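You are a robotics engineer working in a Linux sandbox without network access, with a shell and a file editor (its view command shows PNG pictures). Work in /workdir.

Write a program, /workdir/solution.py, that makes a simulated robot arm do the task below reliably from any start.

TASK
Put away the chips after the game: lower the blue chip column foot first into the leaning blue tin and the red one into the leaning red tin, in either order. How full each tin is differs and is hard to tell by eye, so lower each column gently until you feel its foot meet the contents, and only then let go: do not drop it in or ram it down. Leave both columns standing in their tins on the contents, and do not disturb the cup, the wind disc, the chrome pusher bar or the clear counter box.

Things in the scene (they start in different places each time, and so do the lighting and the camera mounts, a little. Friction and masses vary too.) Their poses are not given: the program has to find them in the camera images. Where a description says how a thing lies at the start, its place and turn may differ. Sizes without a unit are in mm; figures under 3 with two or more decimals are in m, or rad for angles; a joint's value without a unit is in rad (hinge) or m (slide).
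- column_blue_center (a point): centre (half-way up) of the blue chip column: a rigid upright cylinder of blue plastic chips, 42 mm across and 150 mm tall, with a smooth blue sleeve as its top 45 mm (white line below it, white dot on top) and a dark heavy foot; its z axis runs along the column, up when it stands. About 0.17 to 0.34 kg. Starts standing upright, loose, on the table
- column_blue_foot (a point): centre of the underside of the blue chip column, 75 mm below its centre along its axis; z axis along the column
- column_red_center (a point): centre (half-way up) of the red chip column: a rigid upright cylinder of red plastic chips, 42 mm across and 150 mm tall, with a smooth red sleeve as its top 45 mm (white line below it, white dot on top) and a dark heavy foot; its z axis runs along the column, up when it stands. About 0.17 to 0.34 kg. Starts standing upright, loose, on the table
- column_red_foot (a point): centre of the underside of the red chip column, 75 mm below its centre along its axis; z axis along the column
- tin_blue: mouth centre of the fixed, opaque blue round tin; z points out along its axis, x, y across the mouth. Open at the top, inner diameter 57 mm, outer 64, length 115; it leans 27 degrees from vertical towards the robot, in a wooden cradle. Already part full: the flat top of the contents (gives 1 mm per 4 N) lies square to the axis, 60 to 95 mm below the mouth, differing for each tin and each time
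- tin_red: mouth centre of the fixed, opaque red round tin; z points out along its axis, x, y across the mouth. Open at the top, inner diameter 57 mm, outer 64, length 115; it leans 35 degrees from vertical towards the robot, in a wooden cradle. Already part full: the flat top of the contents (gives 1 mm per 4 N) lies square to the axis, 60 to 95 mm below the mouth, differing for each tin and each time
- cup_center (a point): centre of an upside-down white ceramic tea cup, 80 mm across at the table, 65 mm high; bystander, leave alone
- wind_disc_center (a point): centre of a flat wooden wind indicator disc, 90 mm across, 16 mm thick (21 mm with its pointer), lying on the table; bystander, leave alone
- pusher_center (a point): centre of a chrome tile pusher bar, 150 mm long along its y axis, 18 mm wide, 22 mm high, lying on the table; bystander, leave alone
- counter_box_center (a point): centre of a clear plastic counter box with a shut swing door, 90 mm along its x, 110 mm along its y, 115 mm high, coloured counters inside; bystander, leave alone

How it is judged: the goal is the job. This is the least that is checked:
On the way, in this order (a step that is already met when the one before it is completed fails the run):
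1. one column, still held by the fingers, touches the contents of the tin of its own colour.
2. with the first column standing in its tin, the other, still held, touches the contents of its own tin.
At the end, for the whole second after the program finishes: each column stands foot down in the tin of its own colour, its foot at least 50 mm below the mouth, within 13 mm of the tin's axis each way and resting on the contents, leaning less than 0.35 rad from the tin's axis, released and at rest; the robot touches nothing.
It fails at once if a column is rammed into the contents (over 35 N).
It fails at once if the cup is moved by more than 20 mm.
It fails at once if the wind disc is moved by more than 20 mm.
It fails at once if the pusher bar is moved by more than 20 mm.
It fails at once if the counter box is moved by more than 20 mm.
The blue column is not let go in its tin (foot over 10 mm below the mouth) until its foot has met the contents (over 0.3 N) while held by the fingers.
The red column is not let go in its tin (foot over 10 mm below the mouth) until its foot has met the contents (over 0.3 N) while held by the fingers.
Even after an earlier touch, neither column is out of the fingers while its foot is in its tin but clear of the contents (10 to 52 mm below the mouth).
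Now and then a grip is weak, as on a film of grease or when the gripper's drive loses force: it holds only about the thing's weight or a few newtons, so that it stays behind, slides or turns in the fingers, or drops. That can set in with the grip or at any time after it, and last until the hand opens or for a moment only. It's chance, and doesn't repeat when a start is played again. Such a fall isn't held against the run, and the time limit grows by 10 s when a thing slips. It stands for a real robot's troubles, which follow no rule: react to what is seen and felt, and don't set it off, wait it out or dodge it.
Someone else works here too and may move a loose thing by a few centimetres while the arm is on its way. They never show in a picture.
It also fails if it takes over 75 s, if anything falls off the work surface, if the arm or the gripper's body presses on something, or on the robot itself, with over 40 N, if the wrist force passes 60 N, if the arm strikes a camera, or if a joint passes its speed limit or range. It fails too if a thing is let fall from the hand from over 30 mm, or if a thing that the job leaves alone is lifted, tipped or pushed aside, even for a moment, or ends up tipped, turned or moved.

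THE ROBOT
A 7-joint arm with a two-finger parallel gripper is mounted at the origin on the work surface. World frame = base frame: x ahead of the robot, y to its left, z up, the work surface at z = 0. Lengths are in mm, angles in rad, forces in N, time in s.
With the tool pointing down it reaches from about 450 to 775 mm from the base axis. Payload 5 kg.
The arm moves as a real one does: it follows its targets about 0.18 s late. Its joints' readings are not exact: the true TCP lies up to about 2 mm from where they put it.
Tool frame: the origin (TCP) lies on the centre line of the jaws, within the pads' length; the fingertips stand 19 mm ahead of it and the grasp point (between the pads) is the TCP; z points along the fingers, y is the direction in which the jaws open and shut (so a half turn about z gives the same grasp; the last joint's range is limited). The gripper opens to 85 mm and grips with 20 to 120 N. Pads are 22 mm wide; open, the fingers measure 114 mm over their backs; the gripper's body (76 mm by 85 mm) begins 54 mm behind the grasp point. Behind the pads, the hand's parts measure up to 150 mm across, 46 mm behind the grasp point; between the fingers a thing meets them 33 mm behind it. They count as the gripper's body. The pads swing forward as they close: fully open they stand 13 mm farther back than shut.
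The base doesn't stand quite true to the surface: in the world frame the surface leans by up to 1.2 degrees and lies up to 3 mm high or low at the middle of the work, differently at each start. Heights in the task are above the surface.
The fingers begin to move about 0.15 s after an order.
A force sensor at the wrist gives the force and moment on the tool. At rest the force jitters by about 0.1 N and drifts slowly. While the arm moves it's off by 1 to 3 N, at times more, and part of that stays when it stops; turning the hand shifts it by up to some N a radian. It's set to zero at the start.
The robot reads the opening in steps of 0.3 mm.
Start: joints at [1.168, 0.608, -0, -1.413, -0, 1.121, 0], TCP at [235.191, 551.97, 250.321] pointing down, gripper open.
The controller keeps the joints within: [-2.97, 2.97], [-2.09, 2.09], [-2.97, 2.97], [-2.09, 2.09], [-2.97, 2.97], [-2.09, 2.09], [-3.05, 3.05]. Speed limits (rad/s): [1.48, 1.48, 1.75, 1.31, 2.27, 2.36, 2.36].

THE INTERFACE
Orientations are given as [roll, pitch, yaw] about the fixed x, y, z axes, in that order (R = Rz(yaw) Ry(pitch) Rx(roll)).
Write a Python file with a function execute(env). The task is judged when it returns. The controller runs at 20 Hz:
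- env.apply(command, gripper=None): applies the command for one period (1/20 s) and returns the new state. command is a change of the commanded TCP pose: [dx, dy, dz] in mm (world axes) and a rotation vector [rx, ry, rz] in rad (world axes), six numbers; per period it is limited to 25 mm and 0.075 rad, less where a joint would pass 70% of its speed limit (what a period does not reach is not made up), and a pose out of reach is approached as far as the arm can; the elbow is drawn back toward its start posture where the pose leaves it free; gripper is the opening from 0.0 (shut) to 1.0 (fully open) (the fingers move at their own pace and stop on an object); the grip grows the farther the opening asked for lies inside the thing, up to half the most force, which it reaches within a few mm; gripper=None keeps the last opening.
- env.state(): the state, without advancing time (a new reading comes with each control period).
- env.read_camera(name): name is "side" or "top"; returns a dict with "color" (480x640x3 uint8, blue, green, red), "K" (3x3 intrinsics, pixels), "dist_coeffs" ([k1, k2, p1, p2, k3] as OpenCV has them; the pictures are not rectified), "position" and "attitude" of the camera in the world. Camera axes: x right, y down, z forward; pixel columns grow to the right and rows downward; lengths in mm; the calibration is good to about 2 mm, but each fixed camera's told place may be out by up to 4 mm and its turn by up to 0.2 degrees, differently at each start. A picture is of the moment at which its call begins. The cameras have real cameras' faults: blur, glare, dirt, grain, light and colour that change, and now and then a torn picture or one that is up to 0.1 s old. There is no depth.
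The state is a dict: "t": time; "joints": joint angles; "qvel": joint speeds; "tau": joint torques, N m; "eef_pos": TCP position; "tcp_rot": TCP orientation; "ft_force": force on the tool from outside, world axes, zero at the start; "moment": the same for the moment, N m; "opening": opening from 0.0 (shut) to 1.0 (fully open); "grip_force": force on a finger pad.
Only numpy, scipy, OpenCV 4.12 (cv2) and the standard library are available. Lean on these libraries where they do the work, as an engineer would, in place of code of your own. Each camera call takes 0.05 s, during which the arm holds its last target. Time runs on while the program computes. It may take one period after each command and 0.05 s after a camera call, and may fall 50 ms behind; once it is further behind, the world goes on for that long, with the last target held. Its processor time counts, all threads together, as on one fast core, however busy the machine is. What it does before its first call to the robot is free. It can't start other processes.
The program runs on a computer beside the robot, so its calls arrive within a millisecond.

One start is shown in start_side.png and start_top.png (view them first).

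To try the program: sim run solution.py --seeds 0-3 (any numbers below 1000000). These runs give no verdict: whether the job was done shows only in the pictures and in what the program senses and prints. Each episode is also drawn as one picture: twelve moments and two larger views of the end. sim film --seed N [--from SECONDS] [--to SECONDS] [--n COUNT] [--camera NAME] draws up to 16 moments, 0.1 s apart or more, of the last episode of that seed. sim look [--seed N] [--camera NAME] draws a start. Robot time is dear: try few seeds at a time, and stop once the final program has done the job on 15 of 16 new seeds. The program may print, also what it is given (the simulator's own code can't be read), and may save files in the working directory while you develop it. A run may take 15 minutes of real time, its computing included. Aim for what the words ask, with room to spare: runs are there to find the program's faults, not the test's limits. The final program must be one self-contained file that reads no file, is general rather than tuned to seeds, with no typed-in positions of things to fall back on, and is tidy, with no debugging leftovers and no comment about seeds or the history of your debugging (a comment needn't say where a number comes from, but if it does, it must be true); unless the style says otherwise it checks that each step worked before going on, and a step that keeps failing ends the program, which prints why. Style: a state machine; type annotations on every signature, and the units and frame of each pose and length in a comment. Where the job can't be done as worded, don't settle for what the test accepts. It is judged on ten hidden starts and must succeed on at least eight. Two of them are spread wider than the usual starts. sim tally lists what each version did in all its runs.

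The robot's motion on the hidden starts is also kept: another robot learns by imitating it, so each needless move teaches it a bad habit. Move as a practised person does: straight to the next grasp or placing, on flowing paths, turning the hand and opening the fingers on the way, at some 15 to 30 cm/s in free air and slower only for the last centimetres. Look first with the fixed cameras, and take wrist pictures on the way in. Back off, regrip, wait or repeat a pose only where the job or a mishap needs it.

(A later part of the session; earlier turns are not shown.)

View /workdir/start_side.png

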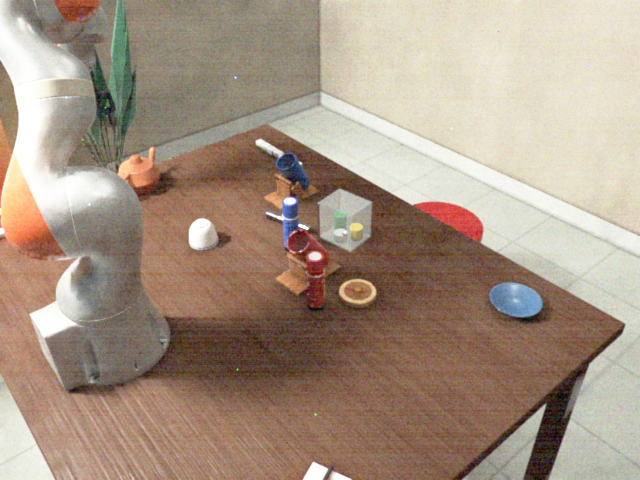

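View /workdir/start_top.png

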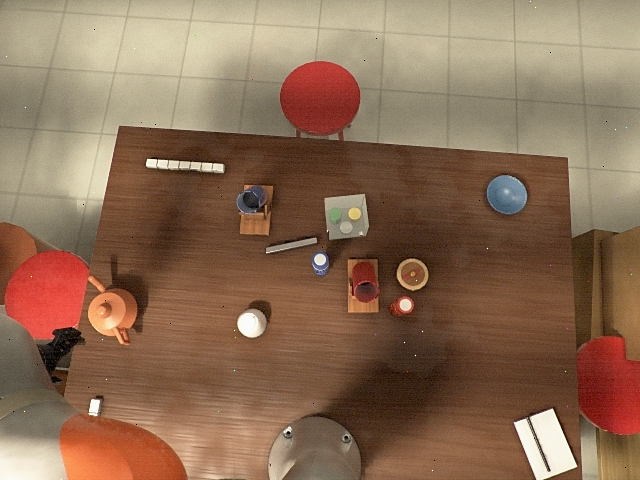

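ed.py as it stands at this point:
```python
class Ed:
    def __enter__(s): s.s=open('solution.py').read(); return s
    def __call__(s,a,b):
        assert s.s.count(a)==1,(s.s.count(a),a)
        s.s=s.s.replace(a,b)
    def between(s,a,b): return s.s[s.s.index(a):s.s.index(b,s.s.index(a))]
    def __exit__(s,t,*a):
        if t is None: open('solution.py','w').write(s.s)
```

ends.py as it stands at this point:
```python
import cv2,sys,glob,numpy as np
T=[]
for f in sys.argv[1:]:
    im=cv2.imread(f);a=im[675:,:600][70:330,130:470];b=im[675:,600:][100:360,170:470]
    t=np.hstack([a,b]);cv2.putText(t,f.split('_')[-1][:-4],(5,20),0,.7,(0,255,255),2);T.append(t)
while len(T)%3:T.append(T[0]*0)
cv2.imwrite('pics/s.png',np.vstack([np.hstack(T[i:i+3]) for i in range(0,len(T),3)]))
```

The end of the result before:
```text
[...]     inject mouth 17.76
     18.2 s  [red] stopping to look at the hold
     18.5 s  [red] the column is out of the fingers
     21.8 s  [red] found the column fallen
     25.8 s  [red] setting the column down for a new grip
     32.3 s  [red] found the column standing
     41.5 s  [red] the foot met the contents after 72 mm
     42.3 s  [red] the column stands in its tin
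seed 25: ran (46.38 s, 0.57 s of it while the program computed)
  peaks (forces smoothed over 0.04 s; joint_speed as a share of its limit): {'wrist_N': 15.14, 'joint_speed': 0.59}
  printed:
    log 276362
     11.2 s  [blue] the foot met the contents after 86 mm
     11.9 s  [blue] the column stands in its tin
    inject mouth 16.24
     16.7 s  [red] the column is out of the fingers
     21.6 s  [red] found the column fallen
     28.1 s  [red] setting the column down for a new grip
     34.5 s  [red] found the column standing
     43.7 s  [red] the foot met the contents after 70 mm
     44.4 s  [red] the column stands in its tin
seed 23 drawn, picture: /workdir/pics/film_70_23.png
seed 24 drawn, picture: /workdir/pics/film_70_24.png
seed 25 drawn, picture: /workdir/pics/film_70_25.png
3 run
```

```bash
cd /workdir; python3 - <<'E'
import pickle,numpy as np,ast,re
log,_=pickle.load(open('data/r886077.pkl','rb'))
t=np.array([l[2]['t'] for l in log]);p=np.array([l[2]['eef_pos'] for l in log]);v=np.r_[0,np.linalg.norm(np.diff(p,axis=0),axis=1)/np.diff(t)]
i=np.searchsorted(t,10.5);d=68-np.linalg.norm(p-p[i],axis=1)
print([(round(a),round(b)) for a,b in zip(d[(t>6.8)&(t<10.5)][::3],v[(t>6.8)&(t<10.5)][::3])])
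s=open('solution.py').read();T=ast.parse(s)
for n in ast.walk(T):
    if isinstance(n,ast.FunctionDef):
        if n.returns is None or any(a.annotation is None and a.arg!='self' for a in n.args.args):print('annot',n.name)
for w in set(re.findall(r'def (\w+)',s)+re.findall(r'\b[A-Z_]{4,}\b',s)):
    if len(re.findall(r'\b'+w+r'\b',s))<2:print('once',w)
print(len(s.splitlines()),[(i+1,len(l)) for i,l in enumerate(s.splitlines()) if len(l)>130])
E
sed -n '1,110p' solution.py; sed -n '/^def fit_held/,/^# ---.* arm/p' solution.py
```

```text
[(-39, 89), (-26, 65), (-19, 53), (-12, 42), (-7, 22), (-5, 13), (-3, 11), (-2, 10), (0, 10), (1, 10), (3, 10), (4, 13), (7, 25), (13, 41), (20, 51), (28, 54), (36, 54), (44, 46), (49, 34), (53, 23), (56, 19), (59, 18), (62, 18), (64, 18), (67, 18)]
once BORDER_REPLICATE
once back_out
once execute
once MORPH_OPEN
once FILLED
once inspect
once survey
once relocate
once set_down
once release
1227 [(254, 131), (330, 134), (435, 131), (491, 147), (502, 138), (654, 131), (746, 136), (787, 135), (1045, 144), (1144, 133)]
"""Put the blue and the red chip column into their leaning tins.

Units: mm, rad, N, s. Poses are in the world (= robot base) frame unless a comment says otherwise.
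A cylinder's own frame has its origin at the centre of its upper end (a column's top, a tin's
mouth) and z along its axis, pointing out of that end.
"""
from __future__ import annotations

from collections import Counter, deque
from dataclasses import dataclass, field, replace
from enum import Enum, auto
from typing import Any, Callable

import cv2
import numpy as np
from scipy.optimize import least_squares
from scipy.spatial.transform import Rotation

Array = np.ndarray
UP = np.array([0.0, 0.0, 1.0])
COLOURS = ("blue", "red")
CAMERAS = ("top", "side")

# The things (mm, rad).
COLUMN_RADIUS, COLUMN_LENGTH = 21.0, 150.0
DOT_RADIUS, LINE_DEPTH, FOOT_HEIGHT = 16.5, 43.5, 11.0  # a column's markings
TIN_RADIUS, TIN_BORE, TIN_LENGTH = 32.0, 28.5, 115.0
TIN_LEAN = {"blue": np.radians(27.0), "red": np.radians(35.0)}
MOUTH_HEIGHT = {"blue": 129.5, "red": 125.0}  # mm above the surface, on the cradle
SEARCH_X, SEARCH_Y = (300.0, 900.0), (-500.0, 500.0)  # mm, world: where things are looked for

# The arm (mm, rad, s).
PERIOD = 0.05
SHOULDER_HEIGHT, UPPER_ARM, FOREARM, WRIST_TO_TCP = 360.0, 420.0, 400.0, 280.4
JOINT_RANGE = np.array([2.97, 2.09, 2.97, 2.09, 2.97, 2.09, 3.05])
JOINT_SPEED = np.array([1.48, 1.48, 1.75, 1.31, 2.27, 2.36, 2.36])
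FULL_OPENING = 85.0
SENSOR_TO_TCP = 189.0  # the wrist sensor's origin behind the TCP

# The motion (mm/s, rad/s, mm).
TRAVEL_SPEED, LIFT_SPEED, NEAR_SPEED, CAREFUL_SPEED, TURN_SPEED = 270.0, 200.0, 100.0, 45.0, 1.1
ENTRY_SPEED, BORE_SPEED, FEEL_SPEED = 75.0, 55.0, 18.0
HARD_TOUCH_SPEED = 10.0  # where the foot may meet something that doesn't give: the rim, the table
RIM_ZONE, SLOW_DEPTH = 15.0, 50.0  # below the mouth: a touch is the rim's up to the first; the feeling starts at the second
# Down the tin's axis: depth of the foot below the mouth (mm) and the speed on the way there.
DESCENT = ((-8.0, ENTRY_SPEED), (6.0, HARD_TOUCH_SPEED), (SLOW_DEPTH, BORE_SPEED), (112.0, FEEL_SPEED))
GRASP_DEPTH = 21.0  # TCP below the column's top, along its axis
LOWEST_TCP = 27.0  # above the surface
STAND_OFF, LEAST_STAND_OFF = 70.0, 45.0  # TCP back from the grasp, along the fingers
JAW_PLAY = 12.0  # how far off centre the open fingers may pass a column
CARRY_HEIGHT = 168.0  # of the column's lowest point: over the bystanders and a standing column
ENTRY_GAP = 50.0  # the foot outside the mouth where it joins the tin's axis
RECOIL = 9.0  # ordered at once on a hard touch, since the arm follows late

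# What is felt (N, mm) and seen.
TOUCH_FORCE, BUMP_FORCE, FIRM_GRIP = 3.0, 14.0, 25.0
WALL_FRICTION = 0.5  # the share of a sideways force that is allowed for along the axis
SWING_MOMENT = 90.0  # N mm: a jump in the moment that tells of a column swinging in the pads
HELD_GAP = (35.0, 48.0)  # the opening with a column between the pads
SWUNG = 0.11  # rad: a turn in the pads too large to make up for on the way in
SEEN = 0.35  # the least match that counts as a sighting


class GiveUp(Exception):
    """A step keeps failing."""


def unit(v: Array) -> Array:
    return v / np.maximum(np.linalg.norm(v, axis=-1, keepdims=True), 1e-9)


def turn(rotvec: Array) -> Array:
    """Rotation matrices of rotation vectors (rad)."""
    return Rotation.from_rotvec(rotvec).as_matrix()


def rotvec_between(start: Array, end: Array) -> Array:
    """The turn (rad, world axes) that takes one rotation matrix to another."""
    return cv2.Rodrigues(end @ start.T)[0].ravel()


@dataclass
class Cylinder:
    top: Array  # mm: centre of a column's top or a tin's mouth
    axis: Array  # unit vector, out of that end

    def at(self, depth: float) -> Array:
        """The point on the axis (mm) that lies depth mm below the top."""
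        return self.top - depth * self.axis


@dataclass
class Pose:
    p: Array  # mm: TCP position
    R: Array  # rotation matrix, tool axes to world axes

    def moved(self, shift: Array) -> Pose:
        return Pose(self.p + shift, self.R)

    def carry(self, held: Cylinder) -> Cylinder:
        """A cylinder given in the tool frame, in the world frame."""
        return Cylinder(self.p + self.R @ held.top, self.R @ held.axis)

    def relative(self, thing: Cylinder) -> Cylinder:
        """A cylinder given in the world frame, in the tool frame."""
        return Cylinder(self.R.T @ (thing.top - self.p), self.R.T @ thing.axis)


# ---------------------------------------------------------------- vision

def fit_held(picture: Picture, colour: str, hand: Pose, held: Cylinder) -> tuple[Cylinder, float]:
    """The held column (tool frame) as the picture shows it, and its match.

    Between the pads a column can slide along its axis and swing about the tool's y axis."""
    column, jaw = hand.carry(held), hand.R[:, 1]
    reach = float((column.top - hand.p) @ column.axis)
    pivot, sideways, across = column.at(reach), np.cross(jaw, column.axis), picture.across(column.top)

    def axes(swings: Array) -> Array:
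        return np.cos(swings)[:, None] * column.axis + np.sin(swings)[:, None] * sideways

    model = held_model(colour, 3)
    reluctance = 0.15  # per rad: a swing along the line of sight hardly shows, and isn't to be assumed

    def refine(slide: float, swing: float) -> tuple[float, float, Array, Array]:
        """Match, slide (mm), axis, and the top's offset across the line of sight (mm) from where the swing alone puts it."""
        top = pivot + (reach - slide) * axes(np.array([swing]))[0]
        x, match = climb(lambda x: picture.match(model, top + x[:, :2] @ across, axes(x[:, 2])) - reluctance * np.abs(x[:, 2]),
                         np.array([0.0, 0.0, swing]), [3, 3, 0.03])
        fitted = axes(x[2:])[0]
        return match, slide, fitted, across @ (top - pivot - reach * fitted) + x[:2]

    slides, swings = np.mgrid[-20:41:4.0, -0.72:0.73:0.04].reshape(2, -1)
    coarse = picture.match(held_model(colour, 1), pivot + (reach - slides[:, None]) * axes(swings), axes(swings), coarse=True)
    best = np.argmax(coarse - reluctance * np.abs(swings))
    # The tin's mouth can pass for the column's foot, so "no slip" is always given a close look too.
    quality, slid, axis, seen = max(refine(0.0, 0.0), refine(slides[best], swings[best]), key=lambda fit: fit[0])
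    # One camera gives two of three coordinates: share them out by how uncertain each direction is.
    doubt = np.array([np.cross(jaw, axis) * 2.0, jaw * 2.5, axis * (3.0 + abs(slid))])  # mm
    prior = doubt.T @ doubt
    shift = prior @ across.T @ np.linalg.solve(across @ prior @ across.T + 0.7 * np.eye(2), seen)
    return hand.relative(Cylinder(pivot + reach * axis + shift, axis)), quality


# ---------------------------------------------------------------- the arm
```

```bash
cd /workdir; python3 - <<'E'
from ed import Ed
with Ed() as r:
    r('''leaning tins.

Units''','''leaning tins.

Cylinder models are fitted to both fixed cameras. Each column is gripped by its sleeve, carried to
its tin's axis and lowered along it until the wrist feels the contents. The side camera watches for a
column that is moved or slips. The steps and the recoveries are the states of Job.

Units''')
    r('''        state = State.SURVEY
        while''','''        handlers: dict[State, Callable[[], State]] = {
            State.SURVEY: self.survey, State.REACH: self.reach, State.GRIP: self.grip, State.CARRY: self.carry,
            State.LOWER: self.lower, State.RELEASE: self.release, State.BACK_OUT: self.back_out,
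            State.INSPECT: self.inspect, State.SET_DOWN: self.set_down, State.RELOCATE: self.relocate}
        state = State.SURVEY
        while''')
    r('state = getattr(self, state.name.lower())()','state = handlers[state]()')
    r('MOST_VISITS = {State.REACH: 12, State.GRIP: 5, State.BACK_OUT: 5, State.INSPECT: 8, State.SET_DOWN: 3, State.RELOCATE: 6}  # per column',
      '# Per column; one more ends the program.\nMOST_VISITS = {State.REACH: 12, State.GRIP: 5, State.BACK_OUT: 5, State.INSPECT: 8, State.SET_DOWN: 3, State.RELOCATE: 6}')
    r('''            elif depth < -2.0 and (abs((arm.wrench - recent[-3])[3:] @ arm.pose.R[:, 1]) > SWING_MOMENT or arm.state["grip_force"] < FIRM_GRIP):''',
      '''            elif depth < -2.0 and (jolt > SWING_MOMENT or arm.state["grip_force"] < FIRM_GRIP):''')
    r('''            rubbing = WALL_FRICTION * pressure
''','''            rubbing = WALL_FRICTION * pressure
            jolt = abs((arm.wrench - recent[-3])[3:] @ arm.pose.R[:, 1])  # N mm, about the pads' axis
''')
    r('''            cost = pose_cost(p, R, self.scene.obstacles(but_column=self.colour)) + Rotation''','''            cost = pose_cost(p, R, self.scene.obstacles(but_column=self.colour))
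            cost += Rotation''')
    r('''    q2 = np.arctan2(np.hypot(wrist[..., 0], wrist[..., 1]), wrist[..., 2]) - np.arctan2(''','''    q2 = np.arctan2(np.hypot(wrist[..., 0], wrist[..., 1]), wrist[..., 2])
    q2 = q2 - np.arctan2(''')
    r('''    return SHOULDER_HEIGHT * UP + UPPER_ARM * upper.apply(UP) + FOREARM * fore.apply(UP) + WRIST_TO_TCP * tool.apply(UP), tool.as_matrix()''','''    wrist = SHOULDER_HEIGHT * UP + UPPER_ARM * upper.apply(UP) + FOREARM * fore.apply(UP)
    return wrist + WRIST_TO_TCP * tool.apply(UP), tool.as_matrix()''')
    r('''-> Array:
    a = np.radians(start_deg''','''-> Array:
    """n points (mm) with their tangents on a circle depth mm below the top, cylinder frame."""
    a = np.radians(start_deg''')
    r('''-> Array:
    z, zero =''','''-> Array:
    """n points (mm) with their tangents on each of the outline's straight sides, cylinder frame."""
    z, zero =''')
    r('''-> Array:
    lean = TIN_LEAN''','''-> Array:
    """A tin's axis for each yaw (rad); at yaw 0 it leans along -x."""
    lean = TIN_LEAN''')
    r('''    def halt(self, at: Pose) -> None:
''','''    def halt(self, at: Pose) -> None:
        """Drop the route and make a pose the target at once."""
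''')
    r('''    def descent(self, beyond: float) -> list[Waypoint]:
''','''    def descent(self, beyond: float) -> list[Waypoint]:
        """The route down the tin's axis, past a depth (mm) of the foot."""
''')
    r('''    def back_out(self) -> State:
''','''    def back_out(self) -> State:
        """Draw the foot 25 mm clear of the mouth, along the tin's axis."""
''')
    r('''    def lower(self) -> State:
''','''    def lower(self) -> State:
        """Follow the descent that is under way, feeling for the rim, the wall and the contents."""
''')
    r('''        self.sent = self.lead = self.pose
''','''        self.sent = self.lead = self.pose  # the controller's present target, and the lead point
''')
E
python3 -c "import solution"; sim run solution.py --seeds 200-207 | grep -v -E "drawn|printed"; sim run solution.py --seeds 208-215 | grep -v -E "drawn|printed"; python3 ends.py pics/film_*_2[01][0-9].png
```

View /workdir/pics/s.png

```text
seed 200: ran (24.0 s, 0.25 s of it while the program computed)
  peaks (forces smoothed over 0.04 s; joint_speed as a share of its limit): {'wrist_N': 8.31, 'joint_speed': 0.56}
     11.1 s  [blue] the foot met the contents after 82 mm
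     11.8 s  [blue] the column stands in its tin
     21.3 s  [red] the foot met the contents after 82 mm
     22.1 s  [red] the column stands in its tin
seed 201: ran (22.31 s, 0.36 s of it while the program computed)
  peaks (forces smoothed over 0.04 s; joint_speed as a share of its limit): {'wrist_N': 12.26, 'joint_speed': 0.58}
      9.7 s  [blue] the foot met the contents after 61 mm
     10.4 s  [blue] the column stands in its tin
     19.6 s  [red] the foot met the contents after 79 mm
     20.4 s  [red] the column stands in its tin
seed 202: ran (24.22 s, 0.42 s of it while the program computed)
  peaks (forces smoothed over 0.04 s; joint_speed as a share of its limit): {'wrist_N': 10.05, 'joint_speed': 0.52}
     11.9 s  [red] the foot met the contents after 80 mm
     12.6 s  [red] the column stands in its tin
     21.6 s  [blue] the foot met the contents after 65 mm
     22.3 s  [blue] the column stands in its tin
seed 203: ran (22.71 s, 0.36 s of it while the program computed)
  peaks (forces smoothed over 0.04 s; joint_speed as a share of its limit): {'wrist_N': 8.26, 'joint_speed': 0.53}; upsets: ['column_blue was moved 23 mm at 2.6 s']
      2.7 s  [blue] the blue column has moved by 23 mm
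      9.8 s  [blue] the foot met the contents after 64 mm
     10.5 s  [blue] the column stands in its tin
     20.1 s  [red] the foot met the contents after 87 mm
     20.8 s  [red] the column stands in its tin
seed 204: ran (23.47 s, 0.32 s of it while the program computed)
  peaks (forces smoothed over 0.04 s; joint_speed as a share of its limit): {'wrist_N': 9.75, 'joint_speed': 0.55}
     10.6 s  [blue] the foot met the contents after 70 mm
     11.3 s  [blue] the column stands in its tin
     20.8 s  [red] the foot met the contents after 83 mm
     21.5 s  [red] the column stands in its tin
seed 205: ran (22.98 s, 0.28 s of it while the program computed)
  peaks (forces smoothed over 0.04 s; joint_speed as a share of its limit): {'wrist_N': 9.77, 'joint_speed': 0.58}; upsets: ['column_blue was moved 21 mm at 2.9 s']
      3.3 s  [blue] the blue column has moved by 22 mm
     11.1 s  [blue] the foot met the contents after 61 mm
     11.8 s  [blue] the column stands in its tin
     20.3 s  [red] the foot met the contents after 63 mm
     21.0 s  [red] the column stands in its tin
seed 206: ran (22.15 s, 0.35 s of it while the program computed)
  peaks (forces smoothed over 0.04 s; joint_speed as a share of its limit): {'wrist_N': 8.96, 'joint_speed': 0.48}; upsets: ['column_blue was moved 22 mm at 2.6 s']
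      2.6 s  [blue] the blue column has moved by 22 mm
      9.8 s  [blue] the foot met the contents after 66 mm
     10.6 s  [blue] the column stands in its tin
     19.4 s  [red] the foot met the contents after 64 mm
     20.2 s  [red] the column stands in its tin
seed 207: ran (24.74 s, 0.29 s of it while the program computed)
  peaks (forces smoothed over 0.04 s; joint_speed as a share of its limit): {'wrist_N': 9.38, 'joint_speed': 0.44}; upsets: ['column_blue was moved 16 mm at 3.1 s']
      3.5 s  [blue] the blue column has moved by 16 mm
     11.7 s  [blue] the foot met the contents after 60 mm
     12.4 s  [blue] the column stands in its tin
     22.1 s  [red] the foot met the contents after 82 mm
     22.8 s  [red] the column stands in its tin
8 run
seed 208: ran (25.57 s, 0.37 s of it while the program computed)
  peaks (forces smoothed over 0.04 s; joint_speed as a share of its limit): {'wrist_N': 8.93, 'joint_speed': 0.45}
      7.0 s  [red] stopping to look at the hold
     11.8 s  [red] the foot met the contents after 75 mm
     12.5 s  [red] the column stands in its tin
     22.9 s  [blue] the foot met the contents after 92 mm
     23.6 s  [blue] the column stands in its tin
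seed 209: ran (23.61 s, 0.36 s of it while the program computed)
  peaks (forces smoothed over 0.04 s; joint_speed as a share of its limit): {'wrist_N': 8.45, 'joint_speed': 0.58}
     10.4 s  [red] the foot met the contents after 69 mm
     11.1 s  [red] the column stands in its tin
     21.0 s  [blue] the foot met the contents after 84 mm
     21.7 s  [blue] the column stands in its tin
seed 210: ran (23.24 s, 0.39 s of it while the program computed)
  peaks (forces smoothed over 0.04 s; joint_speed as a share of its limit): {'wrist_N': 8.78, 'joint_speed': 0.58}; upsets: ['column_blue was moved 23 mm at 3.2 s']
      3.7 s  [red] the blue column has moved by 22 mm
     11.2 s  [red] the foot met the contents after 88 mm
     11.9 s  [red] the column stands in its tin
     20.5 s  [blue] the foot met the contents after 74 mm
     21.3 s  [blue] the column stands in its tin
seed 211: ran (24.26 s, 0.36 s of it while the program computed)
  peaks (forces smoothed over 0.04 s; joint_speed as a share of its limit): {'wrist_N': 10.8, 'joint_speed': 0.57}; upsets: ['column_blue was moved 22 mm at 3.7 s']
      4.0 s  [red] the blue column has moved by 21 mm
     11.2 s  [red] the foot met the contents after 75 mm
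     11.9 s  [red] the column stands in its tin
     21.6 s  [blue] the foot met the contents after 76 mm
     22.3 s  [blue] the column stands in its tin
seed 212: ran (23.43 s, 0.28 s of it while the program computed)
  peaks (forces smoothed over 0.04 s; joint_speed as a share of its limit): {'wrist_N': 7.62, 'joint_speed': 0.6}
     11.2 s  [blue] the foot met the contents after 70 mm
     11.9 s  [blue] the column stands in its tin
     20.8 s  [red] the foot met the contents after 68 mm
     21.5 s  [red] the column stands in its tin
seed 213: ran (23.92 s, 0.32 s of it while the program computed)
  peaks (forces smoothed over 0.04 s; joint_speed as a share of its limit): {'wrist_N': 11.65, 'joint_speed': 0.5}
     10.6 s  [red] the foot met the contents after 62 mm
     11.3 s  [red] the column stands in its tin
     21.3 s  [blue] the foot met the contents after 95 mm
     22.0 s  [blue] the column stands in its tin
seed 214: ran (22.57 s, 0.37 s of it while the program computed)
  peaks (forces smoothed over 0.04 s; joint_speed as a share of its limit): {'wrist_N': 7.97, 'joint_speed': 0.6}; upsets: ['column_blue was moved 24 mm at 2.4 s']
      2.6 s  [blue] the blue column has moved by 24 mm
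     10.4 s  [blue] the foot met the contents after 71 mm
     11.1 s  [blue] the column stands in its tin
     19.9 s  [red] the foot met the contents after 70 mm
     20.6 s  [red] the column stands in its tin
seed 215: ran (23.77 s, 0.38 s of it while the program computed)
  peaks (forces smoothed over 0.04 s; joint_speed as a share of its limit): {'wrist_N': 8.75, 'joint_speed': 0.6}; upsets: ['column_blue was moved 25 mm at 2.2 s']
      2.4 s  [blue] the blue column has moved by 26 mm
     10.9 s  [blue] the foot met the contents after 84 mm
     11.6 s  [blue] the column stands in its tin
     21.1 s  [red] the foot met the contents after 81 mm
     21.8 s  [red] the column stands in its tin
8 run
```

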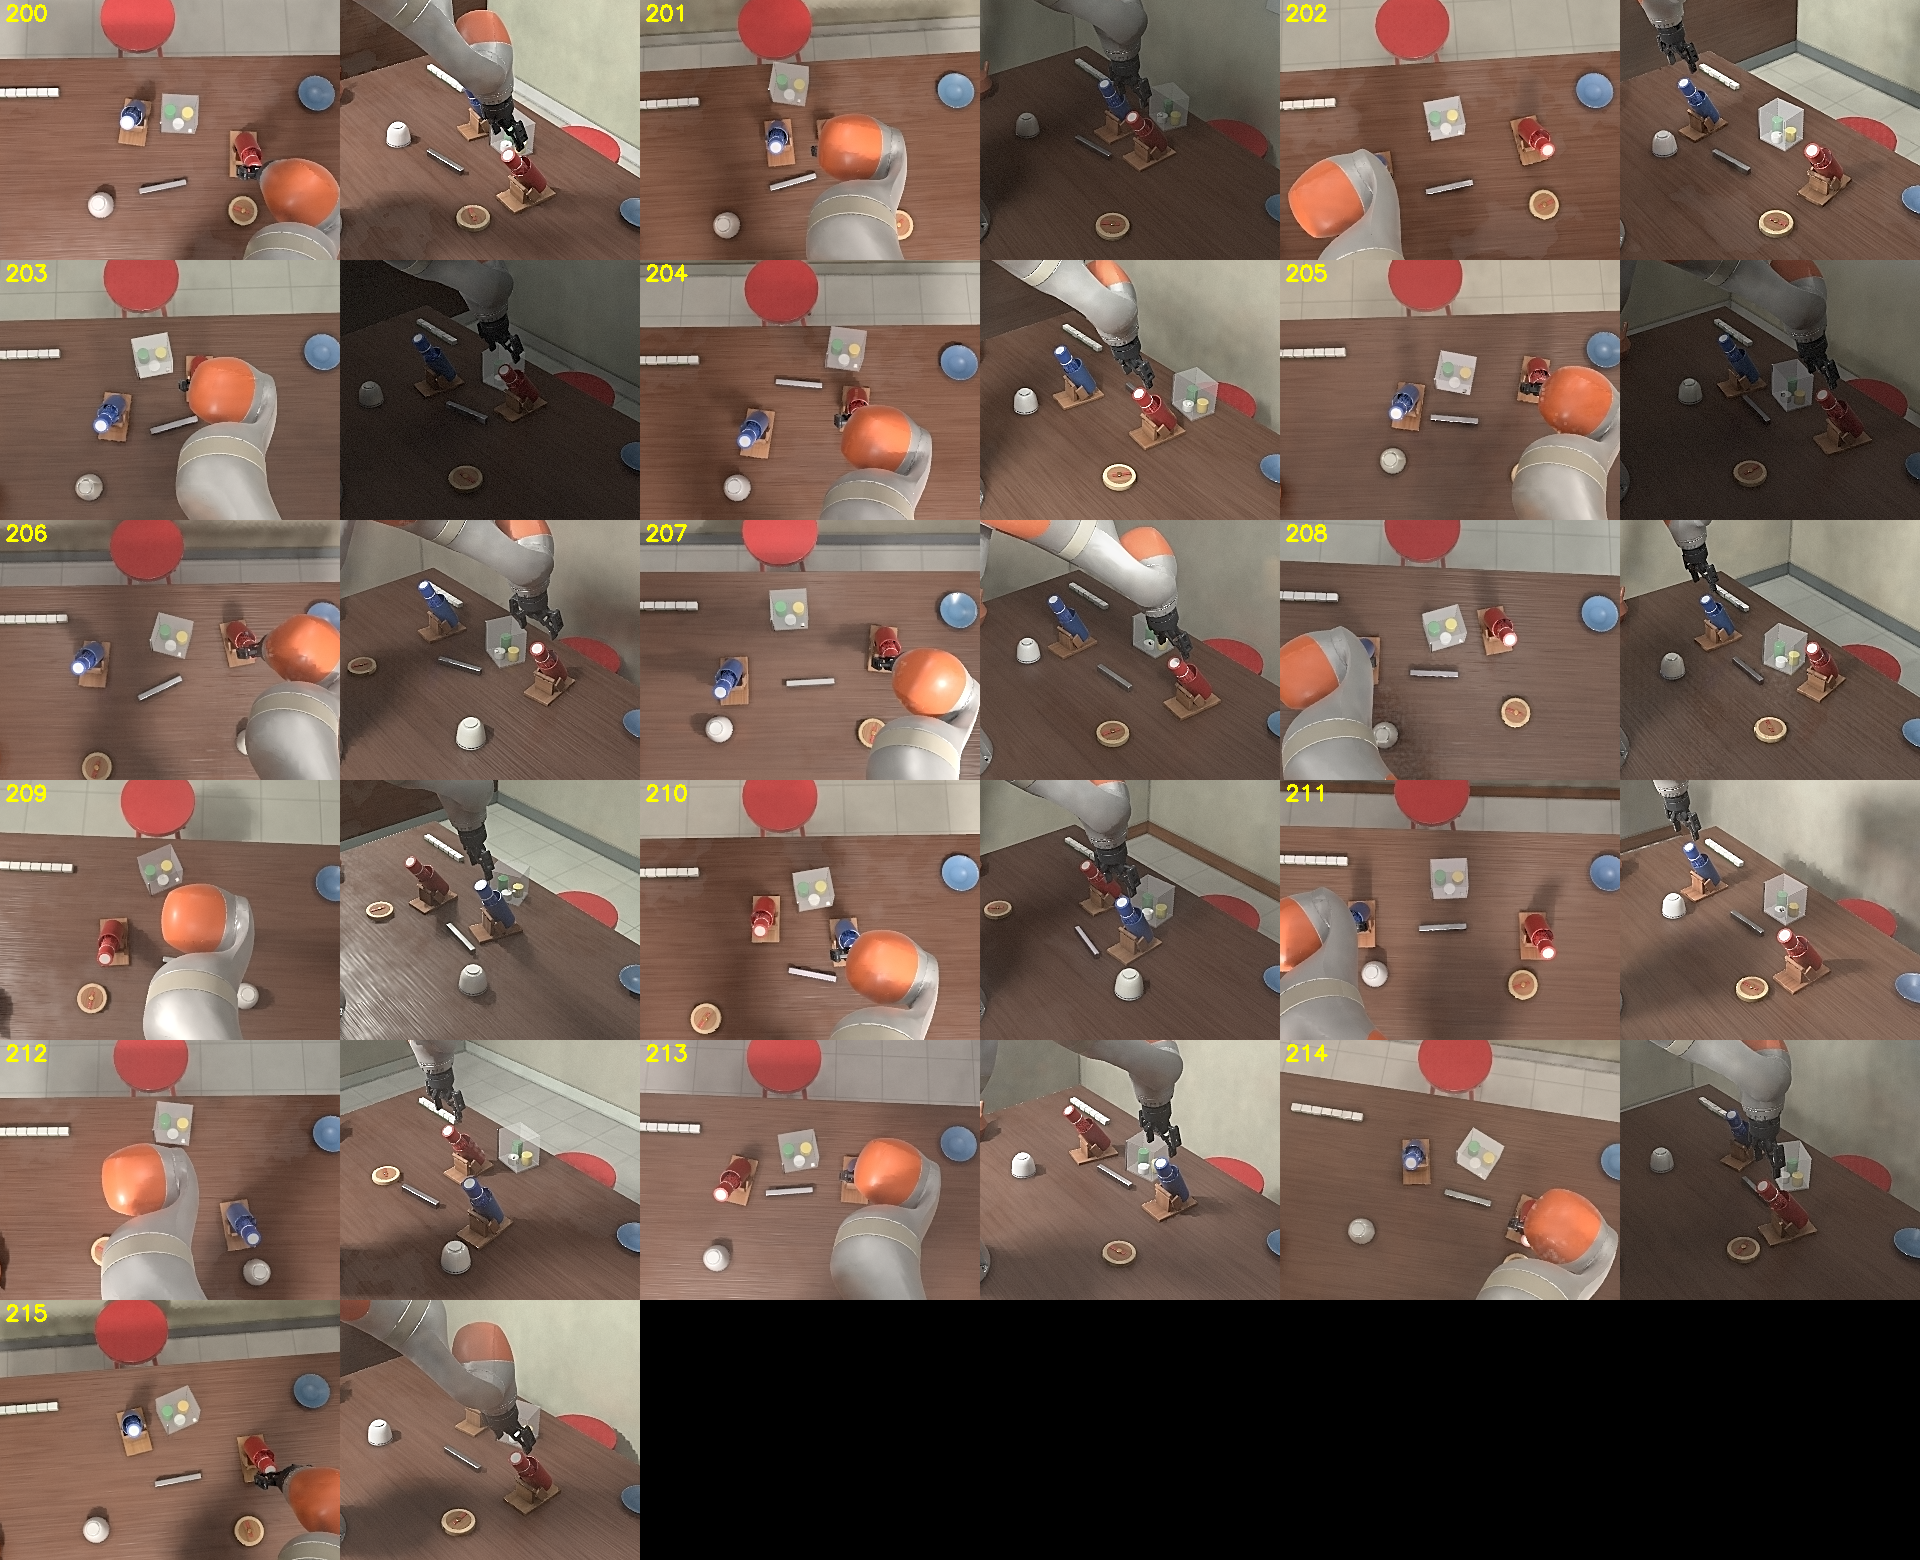

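```bash
cd /workdir; sim tally; mkdir -p scratch; mv cap.py dev.py ed.py edit1.py ends.py fk.py lg.py old.py scan.py shots.py sp.py t[0-9]*.py v2.py view*.py vis.py *.txt data scratch/; ls; grep -n -i -E "seed|open\(|pickle" solution.py
```

```text
versions 1-4: 38 runs
version 5, dev.py: 3 runs, on seeds 11,15-16; peak wrist force 64 N, highest fall 0 mm, largest shift of a thing to be left alone 0 mm
version 6, dev.py: 3 runs, on seeds 11,15-16; peak wrist force 25 N, highest fall 0 mm, largest shift of a thing to be left alone 0 mm
version 7, dev.py: 2 runs, on seeds 5,16; peak wrist force 14 N, highest fall 36 mm, largest shift of a thing to be left alone 0 mm
version 8, dev.py: 2 runs, on seeds 17-18; peak wrist force 30 N, highest fall 15 mm, largest shift of a thing to be left alone 0 mm
version 9, dev.py: 3 runs, on seeds 19-21; peak wrist force 10 N, highest fall 136 mm, largest shift of a thing to be left alone 1 mm
version 10, dev.py: 2 runs, on seeds 17,22; peak wrist force 25 N, highest fall 20 mm, largest shift of a thing to be left alone 0 mm
version 11, dev.py: 3 runs, on seeds 23-25; peak wrist force 11 N, highest fall 129 mm, largest shift of a thing to be left alone 2 mm
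version 12, solution.py: 8 runs, on seeds 100-107; peak wrist force 12 N, highest fall 1 mm, largest shift of a thing to be left alone 0 mm
version 13, dev.py: 2 runs, on seeds 20-21; peak wrist force 10 N, highest fall 125 mm, largest shift of a thing to be left alone 0 mm
version 14, dev.py: 1 runs, on seeds 22; peak wrist force 10 N, highest fall 15 mm, largest shift of a thing to be left alone 0 mm
version 15, dev.py: 3 runs, on seeds 23-25; peak wrist force 15 N, highest fall 83 mm, largest shift of a thing to be left alone 2 mm
version 16, solution.py as it stands: 16 runs, on seeds 200-215; peak wrist force 12 N, highest fall 0 mm, largest shift of a thing to be left alone 0 mm
pics
scratch
solution.py
start_side.png
start_top.png
```

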